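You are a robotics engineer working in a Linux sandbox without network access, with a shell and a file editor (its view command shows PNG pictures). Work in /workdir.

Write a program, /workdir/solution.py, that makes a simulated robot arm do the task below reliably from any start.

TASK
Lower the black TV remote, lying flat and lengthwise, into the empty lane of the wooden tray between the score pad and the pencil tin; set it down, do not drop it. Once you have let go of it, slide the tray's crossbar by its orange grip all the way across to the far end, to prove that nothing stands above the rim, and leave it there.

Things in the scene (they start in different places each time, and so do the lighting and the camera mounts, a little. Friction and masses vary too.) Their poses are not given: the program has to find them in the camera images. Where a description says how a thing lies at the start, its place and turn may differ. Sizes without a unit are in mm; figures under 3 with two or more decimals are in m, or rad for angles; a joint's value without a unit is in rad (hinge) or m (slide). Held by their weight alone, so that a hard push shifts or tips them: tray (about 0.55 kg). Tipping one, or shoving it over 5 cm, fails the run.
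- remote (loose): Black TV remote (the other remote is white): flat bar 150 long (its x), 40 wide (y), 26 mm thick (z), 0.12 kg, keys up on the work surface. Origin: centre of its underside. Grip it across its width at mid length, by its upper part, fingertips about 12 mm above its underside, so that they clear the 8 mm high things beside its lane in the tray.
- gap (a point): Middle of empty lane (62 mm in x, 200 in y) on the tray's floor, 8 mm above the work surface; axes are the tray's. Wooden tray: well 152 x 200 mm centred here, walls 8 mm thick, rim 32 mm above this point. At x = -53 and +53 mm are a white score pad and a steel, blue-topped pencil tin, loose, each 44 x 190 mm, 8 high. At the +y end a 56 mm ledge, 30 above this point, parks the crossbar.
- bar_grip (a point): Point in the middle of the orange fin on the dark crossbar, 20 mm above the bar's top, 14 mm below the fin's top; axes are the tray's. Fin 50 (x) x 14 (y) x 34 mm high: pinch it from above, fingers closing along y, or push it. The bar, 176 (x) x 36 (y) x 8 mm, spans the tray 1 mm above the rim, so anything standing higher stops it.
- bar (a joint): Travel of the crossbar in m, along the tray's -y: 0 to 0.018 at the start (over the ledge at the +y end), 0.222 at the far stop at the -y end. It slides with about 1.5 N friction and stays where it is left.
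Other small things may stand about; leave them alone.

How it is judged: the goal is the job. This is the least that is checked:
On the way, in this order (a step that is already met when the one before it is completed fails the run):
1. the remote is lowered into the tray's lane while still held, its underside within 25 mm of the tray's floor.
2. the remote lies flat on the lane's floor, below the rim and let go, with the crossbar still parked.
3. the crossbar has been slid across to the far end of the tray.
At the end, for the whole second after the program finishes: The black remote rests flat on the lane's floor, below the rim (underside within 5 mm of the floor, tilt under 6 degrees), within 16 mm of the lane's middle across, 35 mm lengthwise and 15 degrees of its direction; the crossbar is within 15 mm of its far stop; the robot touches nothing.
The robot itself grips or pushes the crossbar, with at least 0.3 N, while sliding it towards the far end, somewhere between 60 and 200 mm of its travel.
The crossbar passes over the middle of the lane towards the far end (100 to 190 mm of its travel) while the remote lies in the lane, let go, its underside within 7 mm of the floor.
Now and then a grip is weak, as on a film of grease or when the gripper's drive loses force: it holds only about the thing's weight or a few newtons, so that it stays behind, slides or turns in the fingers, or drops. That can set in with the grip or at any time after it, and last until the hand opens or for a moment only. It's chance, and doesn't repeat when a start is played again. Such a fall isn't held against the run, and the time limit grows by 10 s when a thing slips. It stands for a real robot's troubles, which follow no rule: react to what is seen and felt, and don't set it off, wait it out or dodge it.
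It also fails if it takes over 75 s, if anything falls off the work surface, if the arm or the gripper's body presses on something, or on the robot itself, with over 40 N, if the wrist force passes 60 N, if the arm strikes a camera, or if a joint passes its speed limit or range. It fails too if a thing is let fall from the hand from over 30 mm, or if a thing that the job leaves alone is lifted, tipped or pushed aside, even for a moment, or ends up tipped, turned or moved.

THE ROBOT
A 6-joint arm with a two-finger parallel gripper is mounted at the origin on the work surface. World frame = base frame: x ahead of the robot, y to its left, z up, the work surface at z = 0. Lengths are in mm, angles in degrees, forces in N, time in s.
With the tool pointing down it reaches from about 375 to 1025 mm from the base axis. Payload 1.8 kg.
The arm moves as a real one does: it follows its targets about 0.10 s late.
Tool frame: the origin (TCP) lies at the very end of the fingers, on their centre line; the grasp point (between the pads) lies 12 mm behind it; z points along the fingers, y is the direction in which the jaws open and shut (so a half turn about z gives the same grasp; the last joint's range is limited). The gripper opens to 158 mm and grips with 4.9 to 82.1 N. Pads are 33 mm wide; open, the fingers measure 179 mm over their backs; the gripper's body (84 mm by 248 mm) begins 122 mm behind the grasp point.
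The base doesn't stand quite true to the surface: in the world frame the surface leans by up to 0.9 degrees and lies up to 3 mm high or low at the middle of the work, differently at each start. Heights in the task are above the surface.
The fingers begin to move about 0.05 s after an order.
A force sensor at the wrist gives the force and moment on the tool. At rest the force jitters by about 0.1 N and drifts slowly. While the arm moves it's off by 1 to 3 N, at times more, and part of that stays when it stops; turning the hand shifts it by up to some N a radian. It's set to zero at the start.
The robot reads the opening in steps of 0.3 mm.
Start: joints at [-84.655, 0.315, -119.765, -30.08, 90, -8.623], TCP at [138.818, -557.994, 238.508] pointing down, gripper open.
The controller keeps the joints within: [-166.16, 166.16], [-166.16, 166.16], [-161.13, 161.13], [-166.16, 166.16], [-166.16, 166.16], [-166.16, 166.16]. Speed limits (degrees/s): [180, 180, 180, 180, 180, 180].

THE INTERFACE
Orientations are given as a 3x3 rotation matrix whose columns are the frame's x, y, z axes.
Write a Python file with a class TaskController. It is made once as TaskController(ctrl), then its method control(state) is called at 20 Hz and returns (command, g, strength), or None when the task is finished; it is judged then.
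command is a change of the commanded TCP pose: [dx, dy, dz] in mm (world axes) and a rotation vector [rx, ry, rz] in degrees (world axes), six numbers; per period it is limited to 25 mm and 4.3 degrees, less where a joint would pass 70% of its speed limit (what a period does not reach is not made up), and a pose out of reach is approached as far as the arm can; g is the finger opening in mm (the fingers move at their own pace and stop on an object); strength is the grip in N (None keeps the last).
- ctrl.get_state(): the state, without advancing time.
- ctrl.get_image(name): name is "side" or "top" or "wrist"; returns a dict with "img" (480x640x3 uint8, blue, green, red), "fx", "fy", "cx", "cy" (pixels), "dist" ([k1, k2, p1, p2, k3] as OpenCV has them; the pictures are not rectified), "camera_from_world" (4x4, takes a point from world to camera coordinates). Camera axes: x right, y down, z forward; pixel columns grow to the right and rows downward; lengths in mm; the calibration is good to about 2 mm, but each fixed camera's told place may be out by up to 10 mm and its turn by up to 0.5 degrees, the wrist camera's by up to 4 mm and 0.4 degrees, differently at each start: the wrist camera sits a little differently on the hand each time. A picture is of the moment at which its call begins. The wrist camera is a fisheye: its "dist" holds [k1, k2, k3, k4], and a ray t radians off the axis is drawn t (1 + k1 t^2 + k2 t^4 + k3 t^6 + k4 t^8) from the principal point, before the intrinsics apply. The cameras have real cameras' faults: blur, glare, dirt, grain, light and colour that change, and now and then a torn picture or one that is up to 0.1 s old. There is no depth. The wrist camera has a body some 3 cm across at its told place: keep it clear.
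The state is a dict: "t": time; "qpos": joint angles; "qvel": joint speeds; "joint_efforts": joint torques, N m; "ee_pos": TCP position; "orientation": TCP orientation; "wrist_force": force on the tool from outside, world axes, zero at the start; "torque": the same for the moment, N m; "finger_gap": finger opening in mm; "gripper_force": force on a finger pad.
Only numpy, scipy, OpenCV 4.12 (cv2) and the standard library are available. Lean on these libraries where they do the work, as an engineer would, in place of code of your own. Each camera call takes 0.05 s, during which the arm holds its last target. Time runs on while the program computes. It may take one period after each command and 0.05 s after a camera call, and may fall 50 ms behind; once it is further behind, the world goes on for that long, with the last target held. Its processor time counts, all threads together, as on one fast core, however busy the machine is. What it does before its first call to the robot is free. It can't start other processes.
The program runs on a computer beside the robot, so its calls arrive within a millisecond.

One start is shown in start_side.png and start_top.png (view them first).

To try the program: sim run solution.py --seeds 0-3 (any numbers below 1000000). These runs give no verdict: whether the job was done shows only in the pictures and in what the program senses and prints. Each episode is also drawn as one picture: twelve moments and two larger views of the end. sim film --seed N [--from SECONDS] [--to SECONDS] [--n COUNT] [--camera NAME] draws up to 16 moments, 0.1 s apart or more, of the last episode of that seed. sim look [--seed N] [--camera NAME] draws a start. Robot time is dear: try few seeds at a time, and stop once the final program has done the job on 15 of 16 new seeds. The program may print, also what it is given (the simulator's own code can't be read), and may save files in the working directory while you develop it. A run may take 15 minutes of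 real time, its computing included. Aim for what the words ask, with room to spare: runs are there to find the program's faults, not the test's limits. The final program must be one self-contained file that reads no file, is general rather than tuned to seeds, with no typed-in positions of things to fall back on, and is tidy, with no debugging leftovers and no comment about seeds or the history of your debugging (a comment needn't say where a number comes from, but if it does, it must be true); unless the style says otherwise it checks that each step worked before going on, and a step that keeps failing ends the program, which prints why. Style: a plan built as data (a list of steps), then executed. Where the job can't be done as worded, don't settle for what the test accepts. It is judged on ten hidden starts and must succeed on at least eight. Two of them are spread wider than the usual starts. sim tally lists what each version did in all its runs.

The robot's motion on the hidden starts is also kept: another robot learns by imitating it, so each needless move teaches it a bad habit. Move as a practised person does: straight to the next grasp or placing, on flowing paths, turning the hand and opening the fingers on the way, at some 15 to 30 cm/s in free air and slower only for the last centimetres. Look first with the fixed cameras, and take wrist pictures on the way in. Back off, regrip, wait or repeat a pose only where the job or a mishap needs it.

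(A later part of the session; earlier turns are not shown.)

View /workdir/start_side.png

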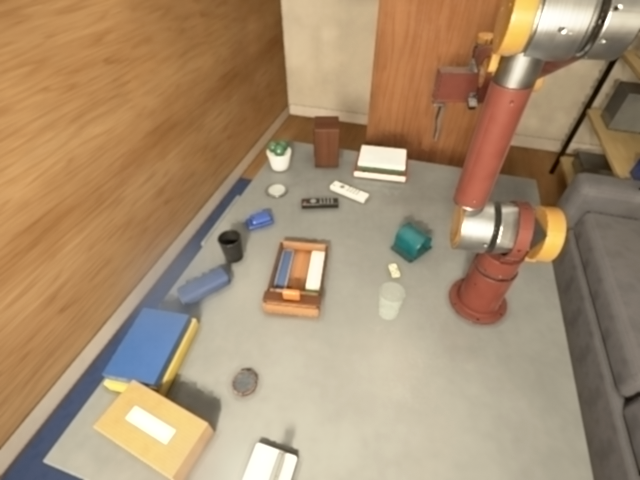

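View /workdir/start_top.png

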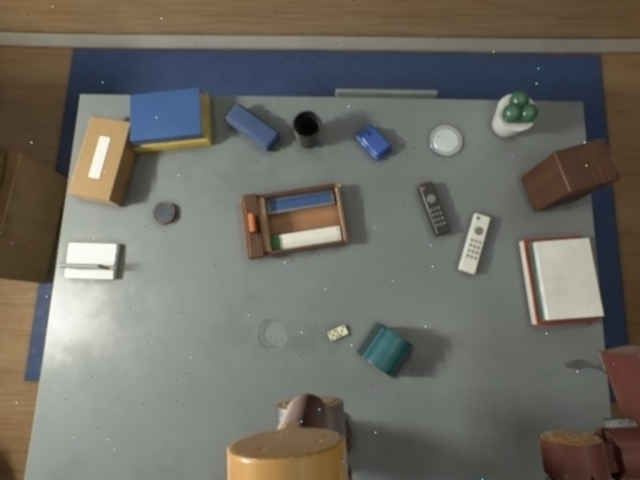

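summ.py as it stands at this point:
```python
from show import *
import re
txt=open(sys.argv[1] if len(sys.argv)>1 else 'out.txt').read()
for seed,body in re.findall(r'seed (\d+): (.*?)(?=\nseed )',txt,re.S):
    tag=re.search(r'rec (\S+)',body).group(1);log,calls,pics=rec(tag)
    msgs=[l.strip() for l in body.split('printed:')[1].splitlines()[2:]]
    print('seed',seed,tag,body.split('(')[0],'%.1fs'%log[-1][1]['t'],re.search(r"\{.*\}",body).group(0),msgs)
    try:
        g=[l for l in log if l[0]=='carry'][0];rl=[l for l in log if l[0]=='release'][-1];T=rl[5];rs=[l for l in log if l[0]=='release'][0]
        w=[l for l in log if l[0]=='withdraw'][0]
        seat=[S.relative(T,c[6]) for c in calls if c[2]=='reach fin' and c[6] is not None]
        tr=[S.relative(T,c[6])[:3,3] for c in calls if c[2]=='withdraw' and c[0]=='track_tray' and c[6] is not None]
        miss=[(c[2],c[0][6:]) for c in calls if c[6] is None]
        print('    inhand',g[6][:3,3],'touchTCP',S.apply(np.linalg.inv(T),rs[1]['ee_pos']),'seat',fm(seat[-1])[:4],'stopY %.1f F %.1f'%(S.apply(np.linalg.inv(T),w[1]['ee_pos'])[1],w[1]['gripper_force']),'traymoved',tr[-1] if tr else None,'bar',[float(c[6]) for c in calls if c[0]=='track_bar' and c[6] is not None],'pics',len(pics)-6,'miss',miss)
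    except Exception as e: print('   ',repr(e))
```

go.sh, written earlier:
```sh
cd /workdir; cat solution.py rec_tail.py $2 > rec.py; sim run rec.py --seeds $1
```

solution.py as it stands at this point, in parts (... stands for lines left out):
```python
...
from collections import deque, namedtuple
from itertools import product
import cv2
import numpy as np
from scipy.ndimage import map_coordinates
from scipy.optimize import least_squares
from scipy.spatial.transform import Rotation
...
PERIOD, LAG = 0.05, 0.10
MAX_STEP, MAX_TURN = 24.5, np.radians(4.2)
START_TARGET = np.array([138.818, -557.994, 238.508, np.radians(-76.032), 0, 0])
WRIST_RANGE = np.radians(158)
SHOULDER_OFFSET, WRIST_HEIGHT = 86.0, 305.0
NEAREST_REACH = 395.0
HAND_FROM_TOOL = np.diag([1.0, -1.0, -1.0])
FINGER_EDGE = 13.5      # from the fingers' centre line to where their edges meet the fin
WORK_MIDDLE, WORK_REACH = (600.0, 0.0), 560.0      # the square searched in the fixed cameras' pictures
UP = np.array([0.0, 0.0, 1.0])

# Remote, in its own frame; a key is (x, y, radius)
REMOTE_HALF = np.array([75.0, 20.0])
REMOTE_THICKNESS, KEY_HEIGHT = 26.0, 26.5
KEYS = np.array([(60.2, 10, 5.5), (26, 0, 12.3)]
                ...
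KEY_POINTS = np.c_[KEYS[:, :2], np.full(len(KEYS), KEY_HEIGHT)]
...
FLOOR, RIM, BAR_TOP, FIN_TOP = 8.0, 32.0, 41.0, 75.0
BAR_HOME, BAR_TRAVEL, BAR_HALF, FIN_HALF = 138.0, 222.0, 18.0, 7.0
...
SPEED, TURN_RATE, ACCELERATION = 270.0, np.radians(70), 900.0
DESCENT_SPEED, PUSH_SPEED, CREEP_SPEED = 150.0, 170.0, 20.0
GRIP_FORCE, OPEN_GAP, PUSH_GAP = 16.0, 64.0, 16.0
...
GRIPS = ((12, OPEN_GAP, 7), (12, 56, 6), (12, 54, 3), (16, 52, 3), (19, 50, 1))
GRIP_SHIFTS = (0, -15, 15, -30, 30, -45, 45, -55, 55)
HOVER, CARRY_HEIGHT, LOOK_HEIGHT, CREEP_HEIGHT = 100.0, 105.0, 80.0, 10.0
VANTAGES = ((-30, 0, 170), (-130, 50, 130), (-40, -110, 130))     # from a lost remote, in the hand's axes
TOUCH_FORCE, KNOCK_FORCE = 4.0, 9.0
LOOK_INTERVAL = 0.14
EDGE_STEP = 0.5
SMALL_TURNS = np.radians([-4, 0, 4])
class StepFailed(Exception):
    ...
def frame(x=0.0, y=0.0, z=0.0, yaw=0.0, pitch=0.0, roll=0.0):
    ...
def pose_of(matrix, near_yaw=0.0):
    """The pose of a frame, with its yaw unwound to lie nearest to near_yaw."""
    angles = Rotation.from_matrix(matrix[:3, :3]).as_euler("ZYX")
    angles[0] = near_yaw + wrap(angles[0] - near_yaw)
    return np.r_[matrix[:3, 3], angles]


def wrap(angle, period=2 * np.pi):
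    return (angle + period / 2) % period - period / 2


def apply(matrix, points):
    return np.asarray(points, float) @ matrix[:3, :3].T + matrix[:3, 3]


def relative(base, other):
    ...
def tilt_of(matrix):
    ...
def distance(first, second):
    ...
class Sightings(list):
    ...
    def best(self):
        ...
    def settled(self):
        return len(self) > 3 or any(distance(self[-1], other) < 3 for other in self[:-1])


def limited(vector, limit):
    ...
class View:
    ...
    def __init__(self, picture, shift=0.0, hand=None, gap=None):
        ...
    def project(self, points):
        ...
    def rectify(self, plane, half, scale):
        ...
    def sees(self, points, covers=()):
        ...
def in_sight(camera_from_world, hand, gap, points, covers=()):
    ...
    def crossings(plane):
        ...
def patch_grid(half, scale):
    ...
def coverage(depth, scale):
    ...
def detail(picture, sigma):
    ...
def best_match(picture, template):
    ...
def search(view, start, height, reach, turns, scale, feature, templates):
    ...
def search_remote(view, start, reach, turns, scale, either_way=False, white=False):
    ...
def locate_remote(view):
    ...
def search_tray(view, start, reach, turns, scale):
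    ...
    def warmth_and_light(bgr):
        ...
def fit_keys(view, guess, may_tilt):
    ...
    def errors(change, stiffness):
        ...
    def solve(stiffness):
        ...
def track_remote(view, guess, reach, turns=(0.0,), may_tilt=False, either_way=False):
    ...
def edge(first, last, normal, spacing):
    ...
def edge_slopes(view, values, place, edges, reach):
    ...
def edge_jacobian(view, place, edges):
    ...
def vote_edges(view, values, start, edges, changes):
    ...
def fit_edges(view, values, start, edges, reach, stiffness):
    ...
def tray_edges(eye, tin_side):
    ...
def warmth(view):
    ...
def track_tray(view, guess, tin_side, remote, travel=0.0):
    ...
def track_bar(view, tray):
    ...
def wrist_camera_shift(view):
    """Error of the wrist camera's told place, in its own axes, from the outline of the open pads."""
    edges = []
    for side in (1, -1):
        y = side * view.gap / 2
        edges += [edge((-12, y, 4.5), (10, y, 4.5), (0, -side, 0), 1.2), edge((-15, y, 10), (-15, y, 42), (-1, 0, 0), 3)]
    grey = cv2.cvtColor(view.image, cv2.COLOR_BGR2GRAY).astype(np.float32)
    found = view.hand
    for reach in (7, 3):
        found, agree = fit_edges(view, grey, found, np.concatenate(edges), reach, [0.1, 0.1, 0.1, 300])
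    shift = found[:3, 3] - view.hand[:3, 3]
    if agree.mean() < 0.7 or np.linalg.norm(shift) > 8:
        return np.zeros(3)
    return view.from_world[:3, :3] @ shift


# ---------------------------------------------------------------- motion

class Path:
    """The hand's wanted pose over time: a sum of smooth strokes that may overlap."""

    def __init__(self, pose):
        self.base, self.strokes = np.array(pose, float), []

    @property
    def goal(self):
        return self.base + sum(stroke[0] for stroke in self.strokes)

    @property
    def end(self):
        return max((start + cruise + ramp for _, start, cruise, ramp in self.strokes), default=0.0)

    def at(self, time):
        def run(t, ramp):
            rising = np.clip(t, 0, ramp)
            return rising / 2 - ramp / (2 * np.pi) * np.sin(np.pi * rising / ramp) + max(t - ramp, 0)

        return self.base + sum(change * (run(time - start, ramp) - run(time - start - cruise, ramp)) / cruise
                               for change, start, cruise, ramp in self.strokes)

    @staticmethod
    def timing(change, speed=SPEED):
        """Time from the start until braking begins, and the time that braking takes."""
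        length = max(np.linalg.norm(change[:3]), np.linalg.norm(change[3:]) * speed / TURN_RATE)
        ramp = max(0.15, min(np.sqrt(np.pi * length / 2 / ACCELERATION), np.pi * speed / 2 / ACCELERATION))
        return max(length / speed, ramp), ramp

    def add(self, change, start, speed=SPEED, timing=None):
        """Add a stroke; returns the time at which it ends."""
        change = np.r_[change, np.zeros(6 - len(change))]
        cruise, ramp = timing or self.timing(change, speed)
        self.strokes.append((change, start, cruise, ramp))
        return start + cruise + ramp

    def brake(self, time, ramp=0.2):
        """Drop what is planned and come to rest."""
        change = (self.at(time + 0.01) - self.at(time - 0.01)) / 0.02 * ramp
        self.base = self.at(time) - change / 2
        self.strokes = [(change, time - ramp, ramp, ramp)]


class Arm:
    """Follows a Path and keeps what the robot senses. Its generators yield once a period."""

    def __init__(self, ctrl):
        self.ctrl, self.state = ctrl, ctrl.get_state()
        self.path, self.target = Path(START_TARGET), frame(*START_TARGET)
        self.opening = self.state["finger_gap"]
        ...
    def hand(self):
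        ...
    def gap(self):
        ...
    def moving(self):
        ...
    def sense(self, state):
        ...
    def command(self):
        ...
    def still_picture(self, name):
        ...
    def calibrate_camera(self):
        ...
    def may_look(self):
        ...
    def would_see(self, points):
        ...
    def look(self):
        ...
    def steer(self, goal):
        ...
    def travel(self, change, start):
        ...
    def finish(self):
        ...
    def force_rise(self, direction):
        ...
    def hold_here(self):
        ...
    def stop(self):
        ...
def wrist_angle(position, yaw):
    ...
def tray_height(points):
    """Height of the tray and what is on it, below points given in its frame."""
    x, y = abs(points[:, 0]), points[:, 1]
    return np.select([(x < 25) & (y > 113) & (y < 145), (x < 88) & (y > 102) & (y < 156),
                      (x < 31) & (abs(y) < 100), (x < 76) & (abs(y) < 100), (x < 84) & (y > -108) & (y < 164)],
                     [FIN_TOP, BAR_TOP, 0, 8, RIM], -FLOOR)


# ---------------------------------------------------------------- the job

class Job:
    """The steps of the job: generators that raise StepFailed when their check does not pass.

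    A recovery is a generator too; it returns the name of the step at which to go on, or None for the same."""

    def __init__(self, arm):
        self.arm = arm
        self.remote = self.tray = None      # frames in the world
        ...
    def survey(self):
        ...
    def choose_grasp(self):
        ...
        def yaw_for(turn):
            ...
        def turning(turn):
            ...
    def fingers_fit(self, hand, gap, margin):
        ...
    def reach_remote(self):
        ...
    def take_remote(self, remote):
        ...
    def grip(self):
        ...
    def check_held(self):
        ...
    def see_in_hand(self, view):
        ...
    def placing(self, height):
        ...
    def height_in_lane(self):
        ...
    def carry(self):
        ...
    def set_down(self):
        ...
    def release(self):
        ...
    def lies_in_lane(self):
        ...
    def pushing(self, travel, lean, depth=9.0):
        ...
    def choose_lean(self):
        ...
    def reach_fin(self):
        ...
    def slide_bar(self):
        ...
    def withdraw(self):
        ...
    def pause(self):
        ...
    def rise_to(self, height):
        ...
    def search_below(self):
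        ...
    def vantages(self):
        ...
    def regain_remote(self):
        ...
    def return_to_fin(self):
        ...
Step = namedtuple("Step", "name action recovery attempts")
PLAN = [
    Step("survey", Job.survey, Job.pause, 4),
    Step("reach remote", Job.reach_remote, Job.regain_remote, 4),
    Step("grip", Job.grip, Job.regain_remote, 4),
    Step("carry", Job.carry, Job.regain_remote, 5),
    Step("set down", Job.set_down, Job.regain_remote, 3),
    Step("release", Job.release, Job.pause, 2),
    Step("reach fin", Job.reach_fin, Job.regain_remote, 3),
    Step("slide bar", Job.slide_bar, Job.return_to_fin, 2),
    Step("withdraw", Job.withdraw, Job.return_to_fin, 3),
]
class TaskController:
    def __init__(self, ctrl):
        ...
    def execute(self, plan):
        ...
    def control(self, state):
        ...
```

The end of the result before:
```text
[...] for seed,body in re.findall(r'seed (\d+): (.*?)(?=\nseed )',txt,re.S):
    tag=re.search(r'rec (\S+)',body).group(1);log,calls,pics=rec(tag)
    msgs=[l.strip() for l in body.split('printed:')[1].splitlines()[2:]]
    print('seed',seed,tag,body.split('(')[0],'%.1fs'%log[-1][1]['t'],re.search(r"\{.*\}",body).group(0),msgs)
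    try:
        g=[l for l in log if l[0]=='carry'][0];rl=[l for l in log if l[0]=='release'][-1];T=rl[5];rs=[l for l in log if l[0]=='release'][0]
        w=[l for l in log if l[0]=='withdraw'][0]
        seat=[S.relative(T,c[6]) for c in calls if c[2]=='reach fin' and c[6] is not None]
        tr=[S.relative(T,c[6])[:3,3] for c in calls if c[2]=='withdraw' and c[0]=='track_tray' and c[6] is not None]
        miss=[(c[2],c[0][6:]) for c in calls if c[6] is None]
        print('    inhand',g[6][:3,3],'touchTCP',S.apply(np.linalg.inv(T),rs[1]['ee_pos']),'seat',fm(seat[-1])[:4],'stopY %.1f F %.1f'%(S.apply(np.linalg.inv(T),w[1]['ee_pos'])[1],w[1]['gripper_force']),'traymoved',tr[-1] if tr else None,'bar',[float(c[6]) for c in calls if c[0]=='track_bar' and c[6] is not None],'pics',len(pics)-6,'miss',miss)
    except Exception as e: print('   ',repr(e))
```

```bash
cd /workdir && sed -n 691,745p solution.py; python3 - <<'E'
s=open('solution.py').read()
s=s.replace('''        edges += [edge((-12, y, 4.5), (10, y, 4.5), (0, -side, 0), 1.2), edge((-15, y, 10), (-15, y, 42), (-1, 0, 0), 3)]
''','''        edges += [edge((-12, y, 4.5), (10, y, 4.5), (0, -side, 0), 1.2),
                  edge((-15, y, 10), (-15, y, 42), (-1, 0, 0), 3)]
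''')
s=s.replace('''def wrap(angle, period=2 * np.pi):
    return (angle + period / 2) % period - period / 2
''','''def wrap(angle):
    return (angle + np.pi) % (2 * np.pi) - np.pi


def limited(vector, limit):
    return vector * min(1.0, limit / max(np.linalg.norm(vector), 1e-9))
''')
s=s.replace('''for other in self[:-1])


def limited(vector, limit):
    return vector * min(1.0, limit / max(np.linalg.norm(vector), 1e-9))
''','''for other in self[:-1])
''')
s=s.replace('"""Follows a Path and keeps what the robot senses. Its generators yield once a period."""','"""Follows a Path, keeps what the robot senses and takes the pictures."""')
s=s.replace('''"""The steps of the job: generators that raise StepFailed when their check does not pass.
''','''"""The steps of the job: generators that yield once a period and raise StepFailed when their check fails.
''')
open('solution.py','w').write(s)
E
grep -n "wrap(" solution.py; awk 'length>120' solution.py; python3 -m pyflakes solution.py 2>&1 | head; cat rec_tail.py; sim tally | tail -20
```

```text
    def grip(self):
        """Close until the fingers stop, and check that they stopped at the remote's width."""
        arm = self.arm
        opened, arm.opening = arm.gap, 0.0
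        deadline, before = arm.clock + 1.5, np.inf
        while arm.clock < deadline and not (before - arm.gap < 0.4 and arm.gap < opened - 4):
            before = arm.gap
            yield
        x, _, z, yaw, pitch, _ = pose_of(relative(arm.hand, self.remote))
        self.in_hand = frame(x, 0, z, np.pi * round(yaw / np.pi), pitch)
        self.disturbed = True
        self.check_held()

    def check_held(self):
        if abs(self.arm.gap - 2 * REMOTE_HALF[1]) > 4 or max(self.arm.pad_forces) < 0.1:
            self.in_hand = None
            raise StepFailed(f"the remote is not between the fingers (opening {self.arm.gap:.0f} mm)")
        self.remote = self.arm.hand @ self.in_hand

    def see_in_hand(self, view):
        """Update how the remote sits between the fingers; False if the picture does not show it there."""
        for pitch in (0, 0.3, -0.3):
            found = track_remote(view, view.hand @ frame(pitch=pitch) @ self.in_hand, 14, may_tilt=True)
            if found is not None:
                break
        else:
            return False
        x, y, z, yaw, pitch, _ = pose_of(relative(view.hand, found))
        if z < -REMOTE_THICKNESS - 5 or abs(y) > 6:
            return False
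        if z < self.in_hand[2, 3] + 4:      # within the camera's error, take it to hang the lower
            z = min(z, self.in_hand[2, 3])
        self.in_hand = frame(x, y, z, yaw, pitch)
        return True

    # -- laying it in the lane

    def placing(self, height):
        """The hand's frame that holds the remote level, at this height over the lane's middle."""
        yaw = -np.pi / 2 if self.in_hand[0, 0] > 0 else np.pi / 2
        return self.tray @ frame(z=height, yaw=yaw) @ np.linalg.inv(self.in_hand)

    def height_in_lane(self):
        return relative(self.tray, self.remote)[2, 3]

    def carry(self):
        """Lift the remote, take it over the lane and lower it nearly to the floor."""
        arm, path = self.arm, self.arm.path
        change = pose_of(self.placing(CREEP_HEIGHT), pose_of(self.tray)[3] - np.pi / 2) - path.goal
        lift = max(CARRY_HEIGHT - FLOOR - self.height_in_lane(), 0)
        lifted = path.add(lift * UP, arm.clock)
        over = max(arm.travel(change * [1, 1, 0, 1, 1, 1], arm.clock + 0.3), lifted + 0.25)
        down = path.add((change[2] - lift) * UP, over - 0.35, DESCENT_SPEED)
        expected, sightings, seen = self.tray, Sightings(), False
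        while arm.clock < down - 0.25:
73:    angles[0] = near_yaw + wrap(angles[0] - near_yaw)
77:def wrap(angle):
633:            return final + wrap(remote[3] + turn - final)

# ---- recorder (development only)
import pickle as _pk, time as _tm, os as _os, hashlib as _hl
np.set_printoptions(precision=1,suppress=True,linewidth=170)
_CALLS=[]
def _fmt(T): return None if T is None else pose_of(T)*[1,1,1,57.3,57.3,57.3]
def _wrap(name):
    f=globals()[name]
    def g(view,*a,**k):
        t=_tm.process_time();r=f(view,*a,**k)
        _CALLS.append((name,_NOW[0],_NOW[1],view.__dict__|{'model':None},[x.copy() if hasattr(x,'copy') else x for x in a],k,None if r is None else np.array(r),_tm.process_time()-t));return r
    globals()[name]=g
_NOW=[0,'']
for _n in ('track_remote','track_tray','track_bar','wrist_camera_shift'):
    if _n in globals(): _wrap(_n)
class _St: name=''
def _mk(st):
    def a(j): _St.name=st.name;return st.action(j)
    return st._replace(action=a)
PLAN[:]=[_mk(x) for x in PLAN]
_Base=TaskController
_Base.step=_St
class _Ctrl:
    def __init__(s,c,f): s.c=c;s.f=f
    def get_state(s): return s.c.get_state()
    def get_image(s,n):
        p=s.c.get_image(n);_pk.dump(('pic',(n,_NOW[0],_NOW[1],p)),s.f);return p
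class TaskController(_Base):
    def __init__(s,ctrl):
        tag='%d_%d'%(_tm.time()%1e6,_os.getpid());s.f=open(f'/workdir/data/r_{tag}.pkl','wb');print('rec',tag,flush=True)
        super().__init__(_Ctrl(ctrl,s.f))
    def control(s,st):
        _NOW[0]=st['t'];_NOW[1]=s.step.name if hasattr(s,'step') else ''
        r=super().control(st);j=s.job
        _pk.dump(('log',(s.step.name,st,s.arm.target.copy(),r,*[None if x is None else x.copy() for x in(j.remote,j.tray,j.in_hand)])),s.f)
        while _CALLS: _pk.dump(('call',_CALLS.pop(0)),s.f)
        s.f.flush()
        return r
version 1, dump.py: 24 runs, on seeds 0-23; peak wrist force 2 N, highest fall 0 mm, largest shift of a thing to be left alone 0 mm
version 2, survey.py: 1 runs, on seeds 0; peak wrist force 5 N, highest fall 0 mm, largest shift of a thing to be left alone 0 mm
version 3, rec.py: 2 runs, on seeds 0-1; peak wrist force 60 N, highest fall 0 mm, largest shift of a thing to be left alone 46 mm
version 4, rec.py: 1 runs, on seeds 1; peak wrist force 61 N, highest fall 0 mm, largest shift of a thing to be left alone 3 mm
version 5, rec.py: 4 runs, on seeds 0-3; peak wrist force 12 N, highest fall 0 mm, largest shift of a thing to be left alone 11 mm
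version 6, rec.py: 4 runs, on seeds 0,3-5; peak wrist force 15 N, highest fall 0 mm, largest shift of a thing to be left alone 8 mm
version 7, rec.py: 8 runs, on seeds 6-13; peak wrist force 12 N, highest fall 0 mm, largest shift of a thing to be left alone 12 mm
version 8, rec.py: 4 runs, on seeds 7,10,14-15; peak wrist force 9 N, highest fall 0 mm, largest shift of a thing to be left alone 5 mm
version 9, rec.py: 8 runs, on seeds 16-23; peak wrist force 24 N, highest fall 67 mm, largest shift of a thing to be left alone 20 mm
version 10, rec.py: 8 runs, on seeds 16,19,21,24-28; peak wrist force 29 N, highest fall 64 mm, largest shift of a thing to be left alone 14 mm
version 11, rec.py: 4 runs, on seeds 21,25,29-30; peak wrist force 12 N, highest fall 59 mm, largest shift of a thing to be left alone 7 mm
The program as it stands hasn't run.
```

```bash
cd /workdir && ls -t *.txt data | head -40; python3 summ.py; cat show.py; sim tally --help 2>&1 | head -20
```

```text
out.txt

data:
r_223724_6191.pkl
r_223724_6195.pkl
r_223724_6190.pkl
r_223724_6185.pkl
r_223498_31349.pkl
r_223495_30925.pkl
r_223484_28783.pkl
r_223466_25934.pkl
r_223476_27537.pkl
r_223466_25929.pkl
r_223466_25930.pkl
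r_223466_25928.pkl
r_223138_16246.pkl
r_223146_17841.pkl
r_223142_17290.pkl
r_223138_16329.pkl
r_223125_13864.pkl
r_223125_13863.pkl
r_223125_13865.pkl
r_223125_13862.pkl
r_223084_9104.pkl
r_223084_9102.pkl
r_223084_9101.pkl
r_223084_9098.pkl
r_222907_1564.pkl
r_222904_518.pkl
r_222904_521.pkl
r_222904_524.pkl
r_222888_29534.pkl
r_222888_29531.pkl
r_222888_29532.pkl
r_222888_29533.pkl
r_222745_24794.pkl
r_222745_24791.pkl
r_222745_24793.pkl
r_222745_24792.pkl
r_222586_19998.pkl
seed 21 223724_6185 ran  10.0s {'wrist_N': 4.82, 'joint_speed': 0.36} ['drop at 249', '5.8 s, carry: the remote is not between the fingers (opening 44 mm)', 'Giving up: the remote is nowhere to be seen keys up']
    IndexError('list index out of range')
seed 25 223724_6190 ran  14.9s {'wrist_N': 5.71, 'joint_speed': 0.3} ['drop at 122', '5.9 s, carry: the remote is not between the fingers (opening 44 mm)', 'Done.']
    inhand [ -0.3   0.  -12.5] touchTCP [ 0.8  0.2 14.3] seat [  2.6  -0.2  -1.4 -90.2] stopY -51.0 F 2.5 traymoved [ 2.2 -4.6  0.3] bar [220.5] pics 8 miss []
seed 29 223724_6195 ran  15.3s {'wrist_N': 11.57, 'joint_speed': 0.29} ['drop at 141', '6.5 s, carry: the remote is not between the fingers (opening 44 mm)', 'Done.']
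    inhand [ -0.3   0.  -11.9] touchTCP [ 1.3 -0.3 14.5] seat [  2.9  -0.9  -0.9 -90. ] stopY -46.6 F 2.6 traymoved [-0.1 -0.1  0.6] bar [220.5] pics 9 miss []
seed 30 223724_6191 ran  15.6s {'wrist_N': 6.63, 'joint_speed': 0.51} ['drop at 173', '6.3 s, carry: the remote is not between the fingers (opening 44 mm)', 'Done.']
    inhand [ -0.5   0.  -12.2] touchTCP [-0.8 -1.2 19.8] seat [-0.5  0.6 -1.4 89.8] stopY -47.8 F 2.4 traymoved [ 0.  -1.3  0. ] bar [220.5] pics 9 miss []
import sys;from util import *
import solution as S
np.set_printoptions(precision=1)
def rec(tag):
    f=open(sorted(glob.glob(f'data/r_*{tag}*.pkl'))[-1],'rb');o={'log':[],'call':[],'pic':[]}
    while 1:
        try:k,v=pickle.load(f)
        except Exception:break
        o[k].append(v)
    return o['log'],o['call'],o['pic']
fm=lambda T:None if T is None else S.pose_of(T)*[1,1,1,57.3,57.3,57.3] if T.ndim==2 else T
def mk(d):
    v=S.View.__new__(S.View);v.__dict__=dict(d);v.model=cv2.fisheye;return v
if __name__=='__main__':
  log,calls,_=rec(sys.argv[1])
  if len(sys.argv)>2:
    for n,st,T,r,*_ in log:
        if sys.argv[2]=='all' or n in sys.argv[2].split(','): print(n,'%.2f'%st['t'],st['ee_pos'],T[:3,3]-st['ee_pos'],'F',st['wrist_force'],'gap %.1f %.1f'%(st['finger_gap'],st['gripper_force']))
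  for n,t,step,v,a,k,r,dt in calls:
    print('%.2f'%t,step,n,'%.0fms'%(dt*1e3),'hand',v['hand'][:3,3],'guess',fm(a[0])[:4] if a else '','->',fm(r),'inhand' if step=='carry' and n=='track_remote' and r is not None else '',fm(S.relative(v['hand'],r)) if step=='carry' and n=='track_remote' and r is not None else '')
usage: sim tally [-h] [program]

positional arguments:
  program

options:
  -h, --help  show this help message and exit
```

```bash
cd /workdir && bash go.sh 100-103 > out.txt; python3 summ.py; sim tally | tail -3; head -12 out.txt
```

```text
seed 100 223833_12251 ran  12.2s {'wrist_N': 9.79, 'joint_speed': 0.33} ['Done.']
    inhand [  0.9   0.  -13. ] touchTCP [ 0.9  1.4 14.4] seat [  0.5   0.7   0.5 -89.9] stopY -47.3 F 3.3 traymoved [-0.2  0.3  2.2] bar [221.0] pics 7 miss []
seed 101 223833_12252 ran  11.7s {'wrist_N': 8.91, 'joint_speed': 0.31} ['Done.']
    inhand [ -0.5   0.  -13.4] touchTCP [ 2.2 -0.4 18. ] seat [  2.9   0.2  -0.9 -90. ] stopY -47.4 F 3.2 traymoved [-0.  -0.1  0.8] bar [221.0] pics 7 miss []
seed 102 223833_12256 ran  12.6s {'wrist_N': 8.09, 'joint_speed': 0.31} ['Done.']
    inhand [ -0.6   0.  -12.5] touchTCP [ 0.9  0.  14.6] seat [  1.7   1.   -0.9 -89.8] stopY -50.0 F 2.4 traymoved [-0.2 -1.8  0. ] bar [220.5] pics 6 miss []
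seed 103 223833_12258 ran  13.7s {'wrist_N': 11.34, 'joint_speed': 0.32} ['4.5 s, carry: the remote is not between the fingers (opening 34 mm)', 'Done.']
    inhand [ -0.2   0.  -13.4] touchTCP [ 1.3  1.  14.1] seat [ 1.1 -0.1 -1.6 90.2] stopY -49.0 F 3.2 traymoved [-0.2 -0.7  0. ] bar [220.5] pics 8 miss []
version 11, rec.py: 4 runs, on seeds 21,25,29-30; peak wrist force 12 N, highest fall 59 mm, largest shift of a thing to be left alone 7 mm
version 12, rec.py: 4 runs, on seeds 100-103; peak wrist force 11 N, highest fall 0 mm, largest shift of a thing to be left alone 1 mm
The program as it stands hasn't run.
seed 100: ran (13.5 s, 0.55 s of it while the program computed)
  peaks (forces smoothed over 0.04 s; joint_speed as a share of its limit): {'wrist_N': 9.79, 'joint_speed': 0.33}
  printed:
    rec 223833_12251
    Done.
seed 101: ran (13.02 s, 0.53 s of it while the program computed)
  peaks (forces smoothed over 0.04 s; joint_speed as a share of its limit): {'wrist_N': 8.91, 'joint_speed': 0.31}
  printed:
    rec 223833_12252
    Done.
seed 102: ran (13.97 s, 0.52 s of it while the program computed)
  peaks (forces smoothed over 0.04 s; joint_speed as a share of its limit): {'wrist_N': 8.09, 'joint_speed': 0.31}
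```

```bash
cd /workdir && python3 - <<'E'
from show import *
rows=set()
for f in sorted(glob.glob('data/r_*.pkl')):
    try:
        log,_,_=rec(f.split('r_')[1][:-4])
        l=[l for l in log if l[4] is not None and l[5] is not None][0]
        rows.add(tuple(np.round(np.r_[fm(l[5])[[0,1,3]],fm(l[4])[[0,1,3]]]/3)*3))
    except Exception as e: pass
a=np.array(sorted(rows));print(len(a));print(a.min(0),a.max(0));print(np.hypot(a[:,0],a[:,1]).min(),np.hypot(a[:,0],a[:,1]).max(),np.hypot(a[:,3],a[:,4]).min(),np.hypot(a[:,3],a[:,4]).max())
E
```

View /workdir/start_top.png

```text
36
[ 420.  -66.  -21.  390. -468. -174.] [669. 243.  18. 672. -99. 165.]
442.72113118756823 672.8632847763355 408.0441152620633 715.2342273689088
```

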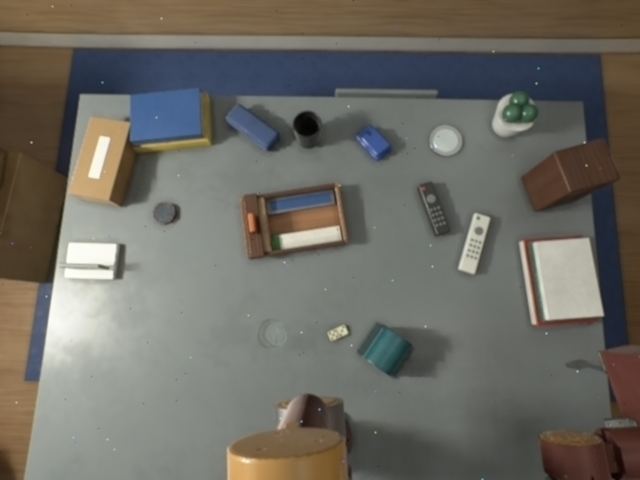

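```bash
cd /workdir && cat > chk.py <<'E'
from show import *
import time
seen=set();worst=0;T=[[],[]]
for f in sorted(glob.glob('data/r_*.pkl')):
    try: log,_,pics=rec(f.split('r_')[1][:-4])
    except Exception: continue
    ps=[p[3] for p in pics if p[0]=='top'][:3]
    if len(ps)<3: continue
    key=tuple(np.round(np.array(ps[0]['camera_from_world'])[:3,3],1))
    if key in seen: continue
    seen.add(key)
    v=S.View(dict(ps[-1],img=np.sort([p['img'] for p in ps],axis=0)[1]));r=[]
    for i,reach in enumerate((560.,640.)):
        S.WORK_REACH=reach;t=time.process_time()
        sc,tr,_=S.search_tray(v,S.frame(*S.WORK_MIDDLE,8),reach,np.radians(np.arange(-60,61,5)),6.)
        rm=S.locate_remote(v);T[i].append(time.process_time()-t);r.append((sc,tr,rm))
    print('%.2f %.2f'%(r[0][0],r[1][0]),'%.1f'%S.distance(r[0][1],r[1][1]),None if r[1][2] is None or r[0][2] is None else '%.1f'%S.distance(r[0][2],r[1][2]),fm(r[1][2])[[0,1,3]] if r[1][2] is not None else None)
print(np.mean(T,axis=1))
E
python3 chk.py
```

```text
0.85 0.85 0.0 0.0 [ 391.2 -121.4 -104. ]
0.81 0.81 0.0 0.0 [ 521.2 -118.   -89. ]
0.86 0.86 0.0 0.0 [ 576.9 -241.    12. ]
0.87 0.87 0.0 0.0 [ 513.6 -391.2 -124. ]
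0.86 0.86 0.0 0.0 [ 571.7 -190.7   40. ]
0.80 0.80 0.0 0.0 [ 490.7 -309.     5. ]
0.87 0.87 0.0 0.0 [ 517.4 -210.5   91. ]
0.83 0.83 0.0 0.0 [ 672.6 -133.4  -50. ]
0.86 0.86 0.0 0.0 [ 557.6 -147.5 -130. ]
0.85 0.85 0.0 0.0 [ 623.9 -106.9 -157. ]
0.87 0.87 0.0 0.0 [ 536.8 -209.5   33. ]
0.65 0.65 0.0 0.0 [ 586.5 -151.8  -50. ]
0.84 0.84 0.0 0.0 [ 447.1 -468.2 -175. ]
0.80 0.80 0.0 0.0 [ 465.9 -175.3   75. ]
0.80 0.80 0.0 0.0 [ 602.2 -324.8 -170. ]
0.80 0.80 0.0 0.0 [ 454.4 -303.7   77. ]
0.85 0.85 0.0 0.0 [ 458.  -336.8   54. ]
0.84 0.84 0.0 0.0 [ 531.9 -158.9   82. ]
0.86 0.86 0.0 0.0 [ 420.7 -250.2 -124. ]
0.86 0.86 0.0 0.0 [ 546.4 -463.1   -5. ]
0.85 0.85 0.0 0.0 [ 531.5 -451.7    5. ]
0.85 0.85 0.0 0.0 [ 617.6 -353.6  -43. ]
0.87 0.87 0.0 0.0 [ 502.5 -233.  -107. ]
0.84 0.84 0.0 0.0 [ 503.6 -135.4   96. ]
0.82 0.82 0.0 0.0 [ 436.5 -294.   117. ]
0.82 0.82 0.0 0.0 [ 577.4 -251.7 -104. ]
0.83 0.83 0.0 0.0 [458.7 -99.5 -94. ]
0.85 0.85 0.0 0.0 [ 601. -103.   48.]
0.84 0.84 0.0 0.0 [ 547.4 -447.7  128. ]
0.84 0.84 0.0 0.0 [ 469.5 -448.9  165. ]
0.86 0.86 0.0 0.0 [ 576.9 -410.1  -27. ]
0.87 0.87 0.0 0.0 [ 448.7 -134.1 -126. ]
0.86 0.86 0.0 0.0 [ 454.2 -302.5 -120. ]
0.84 0.84 0.0 0.0 [ 460.5 -427.4  -70. ]
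0.84 0.84 0.0 0.0 [ 472.9 -237.8   56. ]
[0.6 0.7]
```

```bash
cd /workdir && sed -i 's/(600.0, 0.0), 560.0 /(600.0, 0.0), 640.0 /' solution.py && grep -n "WORK_REACH =" solution.py && md5sum solution.py && sim run solution.py --seeds 200-203; sim tally | tail -2
```

```text
28:WORK_MIDDLE, WORK_REACH = (600.0, 0.0), 640.0      # the square searched in the fixed cameras' pictures
b67c6bb51962d9bab09f5f14263a9b53  solution.py
seed 200: ran (13.57 s, 0.62 s of it while the program computed)
  peaks (forces smoothed over 0.04 s; joint_speed as a share of its limit): {'wrist_N': 12.08, 'joint_speed': 0.4}
  printed:
    Done.
seed 201: ran (13.25 s, 0.6 s of it while the program computed)
  peaks (forces smoothed over 0.04 s; joint_speed as a share of its limit): {'wrist_N': 11.11, 'joint_speed': 0.47}
  printed:
    Done.
seed 202: ran (13.37 s, 0.62 s of it while the program computed)
  peaks (forces smoothed over 0.04 s; joint_speed as a share of its limit): {'wrist_N': 10.23, 'joint_speed': 0.28}
  printed:
    Done.
seed 203: ran (13.94 s, 0.64 s of it while the program computed)
  peaks (forces smoothed over 0.04 s; joint_speed as a share of its limit): {'wrist_N': 7.02, 'joint_speed': 0.39}
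  printed:
    Done.
seed 200 drawn, picture: /workdir/pics/film_76_200.png
seed 201 drawn, picture: /workdir/pics/film_76_201.png
seed 202 drawn, picture: /workdir/pics/film_76_202.png
seed 203 drawn, picture: /workdir/pics/film_76_203.png
4 run
version 12, rec.py: 4 runs, on seeds 100-103; peak wrist force 11 N, highest fall 0 mm, largest shift of a thing to be left alone 1 mm
version 13, solution.py as it stands: 4 runs, on seeds 200-203; peak wrist force 12 N, highest fall 0 mm, largest shift of a thing to be left alone 1 mm
```

View /workdir/pics/film_76_200.png

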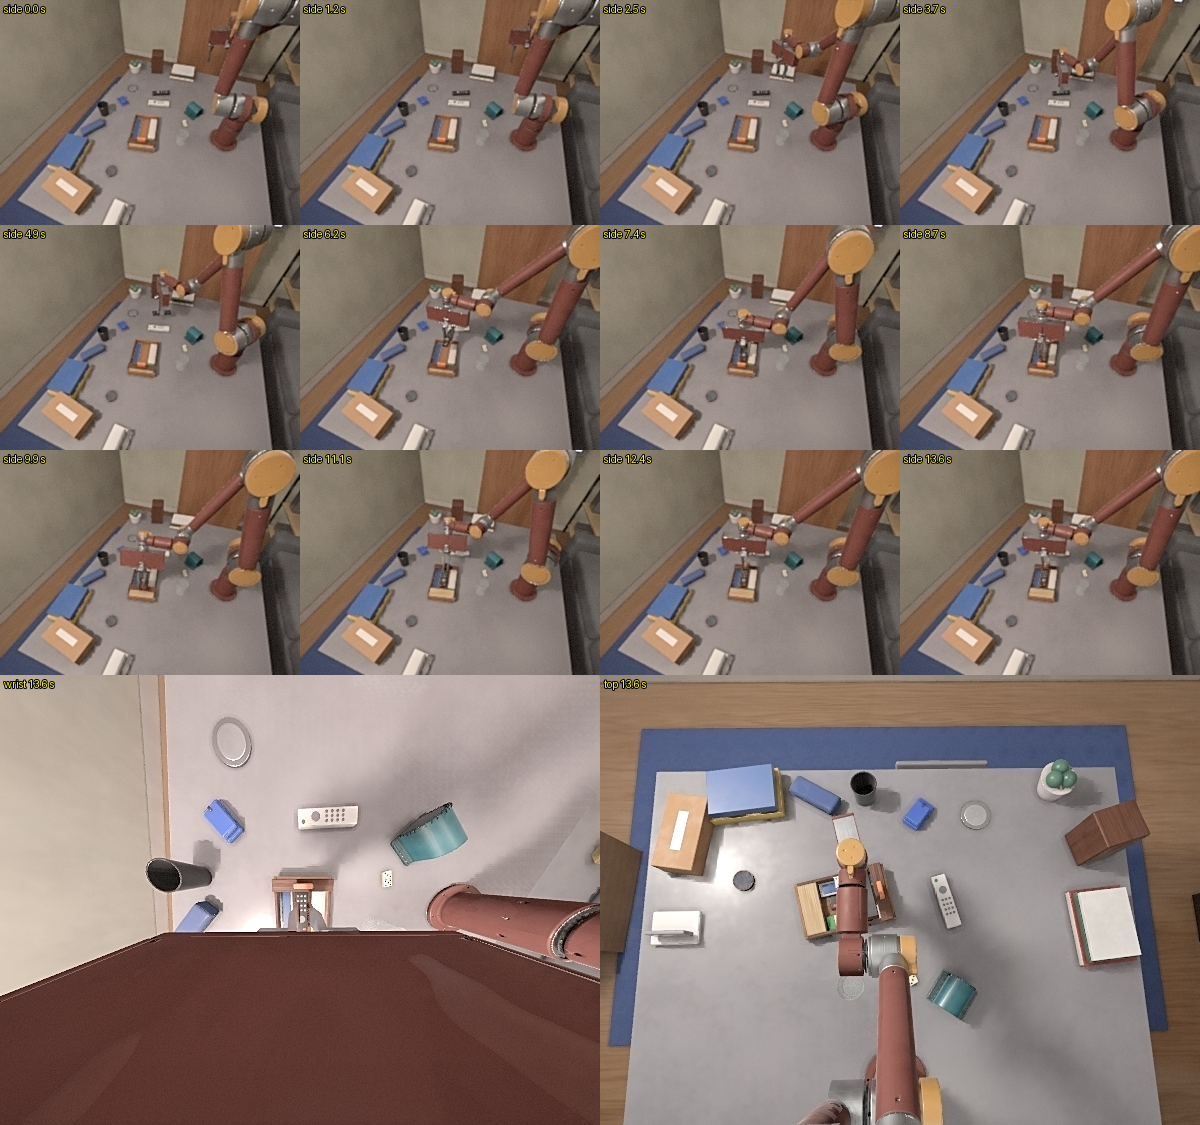

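```bash
cd /workdir && sim run solution.py --seeds 204-207; sim tally | tail -1
```

```text
seed 204: ran (13.72 s, 0.68 s of it while the program computed)
  peaks (forces smoothed over 0.04 s; joint_speed as a share of its limit): {'wrist_N': 7.09, 'joint_speed': 0.31}
  printed:
    Done.
seed 205: ran (15.5 s, 0.65 s of it while the program computed)
  peaks (forces smoothed over 0.04 s; joint_speed as a share of its limit): {'wrist_N': 13.8, 'joint_speed': 0.49}
  printed:
    4.9 s, carry: the remote is not between the fingers (opening 32 mm)
    Done.
seed 206: ran (13.71 s, 0.66 s of it while the program computed)
  peaks (forces smoothed over 0.04 s; joint_speed as a share of its limit): {'wrist_N': 6.15, 'joint_speed': 0.32}
  printed:
    Done.
seed 207: ran (13.28 s, 0.73 s of it while the program computed)
  peaks (forces smoothed over 0.04 s; joint_speed as a share of its limit): {'wrist_N': 11.45, 'joint_speed': 0.43}
  printed:
    Done.
seed 204 drawn, picture: /workdir/pics/film_80_204.png
seed 205 drawn, picture: /workdir/pics/film_80_205.png
seed 206 drawn, picture: /workdir/pics/film_80_206.png
seed 207 drawn, picture: /workdir/pics/film_80_207.png
4 run
version 13, solution.py as it stands: 8 runs, on seeds 200-207; peak wrist force 14 N, highest fall 0 mm, largest shift of a thing to be left alone 5 mm
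```

View /workdir/pics/film_80_205.png

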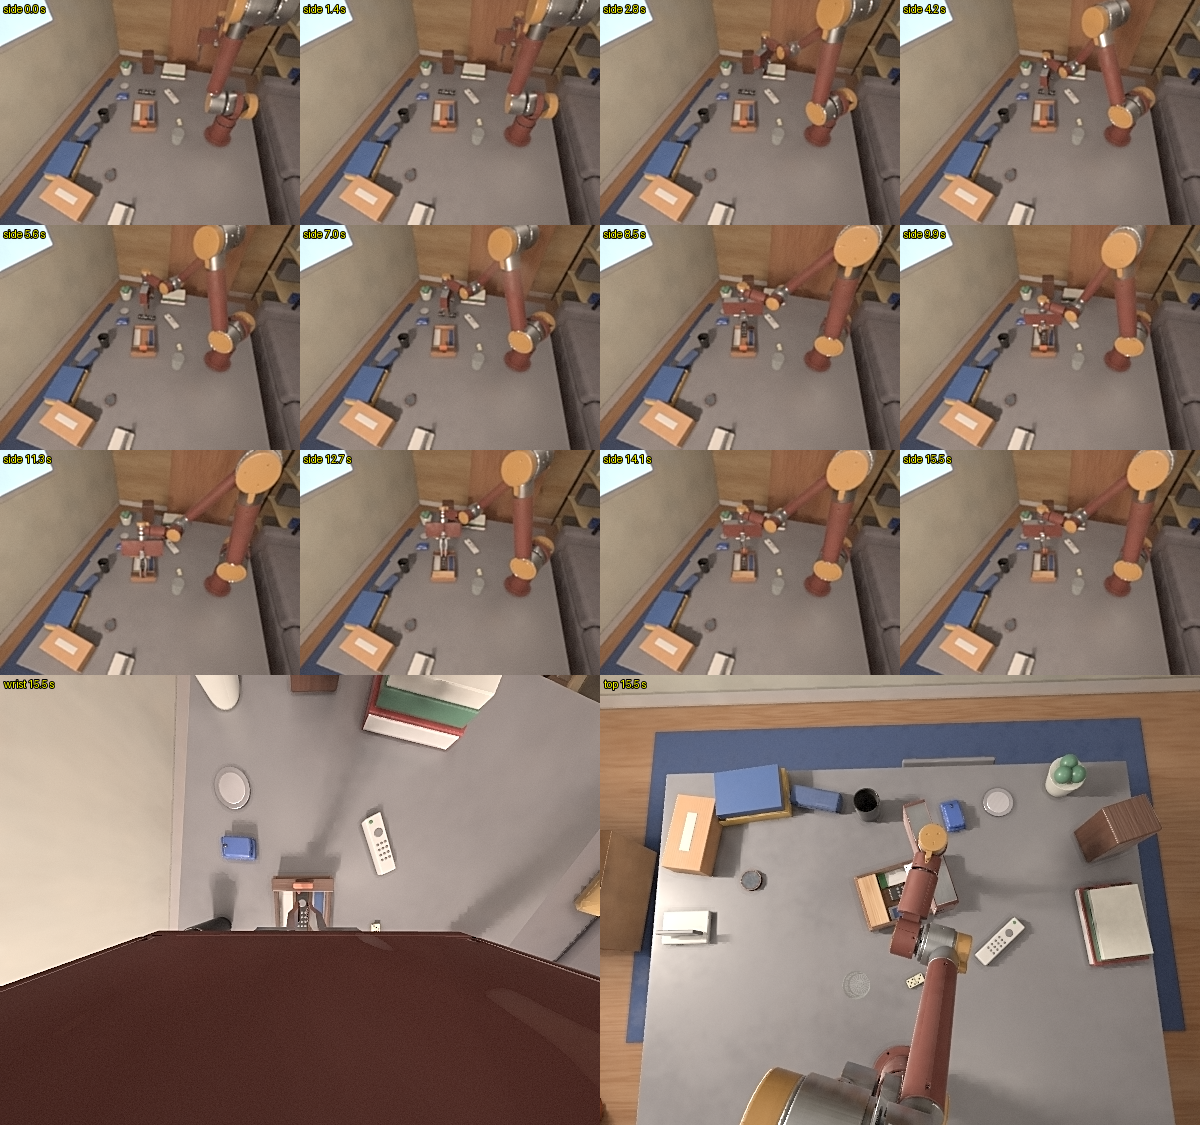

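```bash
cd /workdir && sim run solution.py --seeds 208-211; sim tally | tail -1;  sim run solution.py --seeds 212-215; sim tally | tail -1
```

```text
seed 208: ran (14.29 s, 0.64 s of it while the program computed)
  peaks (forces smoothed over 0.04 s; joint_speed as a share of its limit): {'wrist_N': 7.09, 'joint_speed': 0.31}
  printed:
    Done.
seed 209: ran (13.66 s, 0.66 s of it while the program computed)
  peaks (forces smoothed over 0.04 s; joint_speed as a share of its limit): {'wrist_N': 11.99, 'joint_speed': 0.29}
  printed:
    Done.
seed 210: ran (13.94 s, 0.64 s of it while the program computed)
  peaks (forces smoothed over 0.04 s; joint_speed as a share of its limit): {'wrist_N': 13.58, 'joint_speed': 0.3}
  printed:
    Done.
seed 211: ran (13.06 s, 0.61 s of it while the program computed)
  peaks (forces smoothed over 0.04 s; joint_speed as a share of its limit): {'wrist_N': 7.16, 'joint_speed': 0.34}
  printed:
    Done.
seed 208 drawn, picture: /workdir/pics/film_84_208.png
seed 209 drawn, picture: /workdir/pics/film_84_209.png
seed 210 drawn, picture: /workdir/pics/film_84_210.png
seed 211 drawn, picture: /workdir/pics/film_84_211.png
4 run
version 13, solution.py as it stands: 12 runs, on seeds 200-211; peak wrist force 14 N, highest fall 0 mm, largest shift of a thing to be left alone 6 mm
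seed 212: ran (13.14 s, 0.64 s of it while the program computed)
  peaks (forces smoothed over 0.04 s; joint_speed as a share of its limit): {'wrist_N': 7.28, 'joint_speed': 0.31}
  printed:
    Done.
seed 213: ran (14.0 s, 0.65 s of it while the program computed)
  peaks (forces smoothed over 0.04 s; joint_speed as a share of its limit): {'wrist_N': 11.2, 'joint_speed': 0.4}
  printed:
    Done.
seed 214: ran (14.12 s, 0.67 s of it while the program computed)
  peaks (forces smoothed over 0.04 s; joint_speed as a share of its limit): {'wrist_N': 8.68, 'joint_speed': 0.35}
  printed:
    Done.
seed 215: ran (14.48 s, 0.63 s of it while the program computed)
  peaks (forces smoothed over 0.04 s; joint_speed as a share of its limit): {'wrist_N': 10.37, 'joint_speed': 0.44}
  printed:
    Done.
seed 212 drawn, picture: /workdir/pics/film_88_212.png
seed 213 drawn, picture: /workdir/pics/film_88_213.png
seed 214 drawn, picture: /workdir/pics/film_88_214.png
seed 215 drawn, picture: /workdir/pics/film_88_215.png
4 run
version 13, solution.py as it stands: 16 runs, on seeds 200-215; peak wrist force 14 N, highest fall 0 mm, largest shift of a thing to be left alone 6 mm
```

```bash
cd /workdir && python3 - <<'E'
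import cv2,glob,numpy as np
t=[]
for s in range(200,216):
    im=cv2.imread(sorted(glob.glob(f'pics/film_*_{s}.png'))[-1])
    c=cv2.resize(im[855:945,245:365],(360,270),interpolation=cv2.INTER_CUBIC)
    cv2.putText(c,str(s),(4,20),0,0.7,(0,255,255),2);t.append(c)
cv2.imwrite('m.png',np.vstack([np.hstack(t[i:i+4]) for i in range(0,16,4)]))
E
md5sum solution.py
```

View /workdir/m.png

```text
b67c6bb51962d9bab09f5f14263a9b53  solution.py
```

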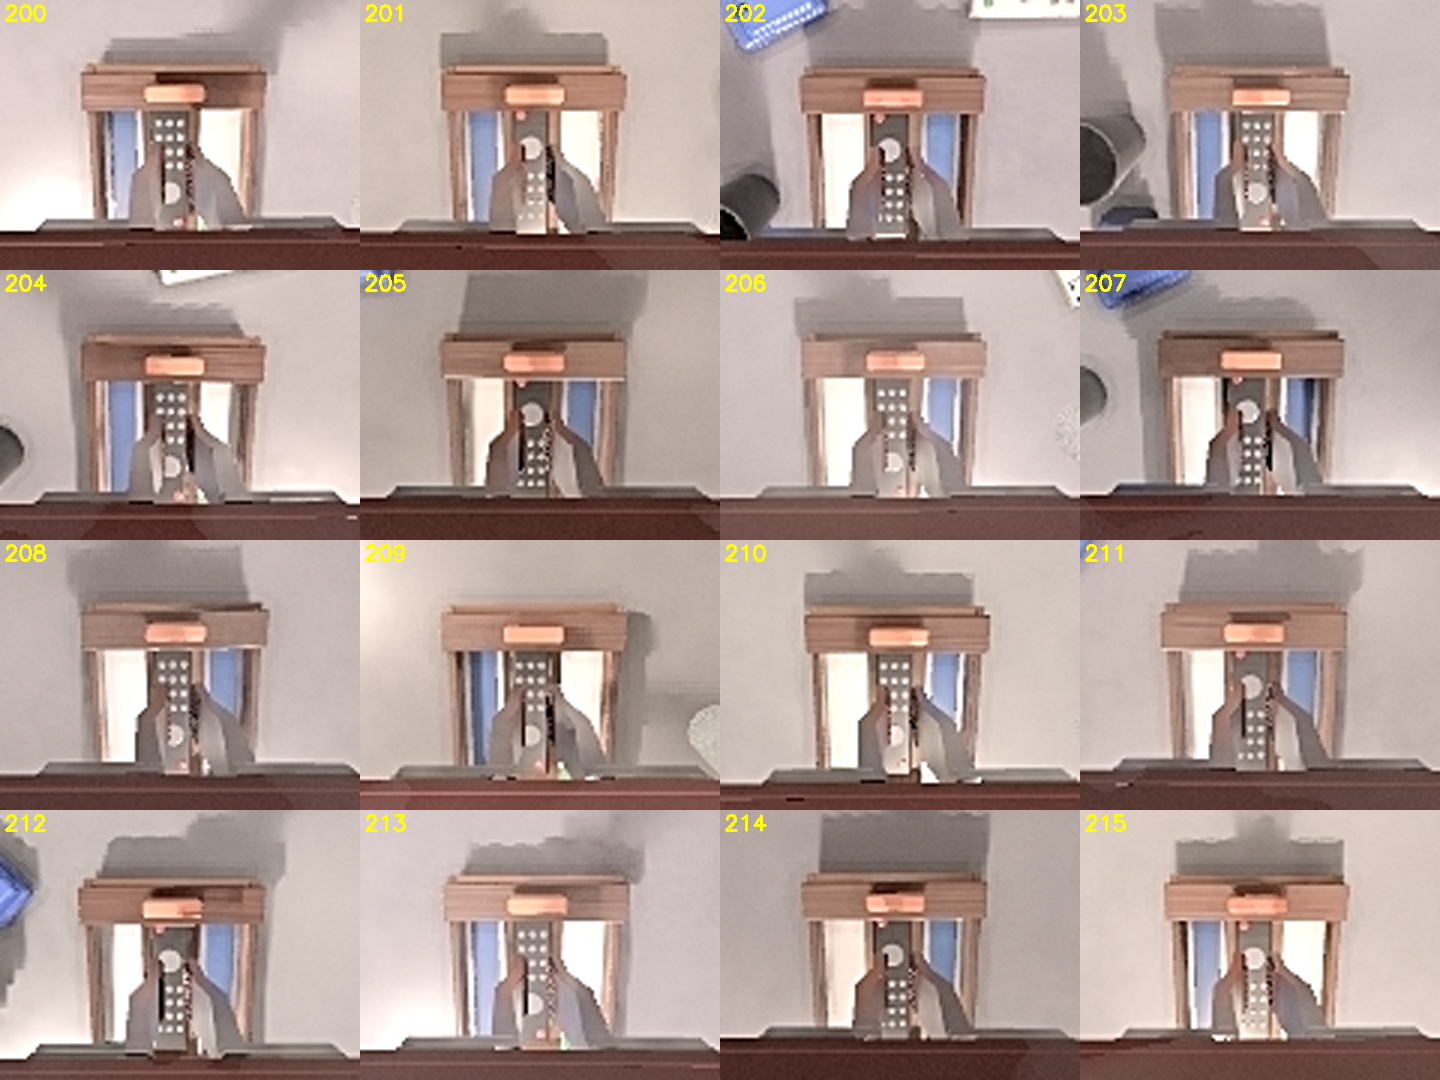

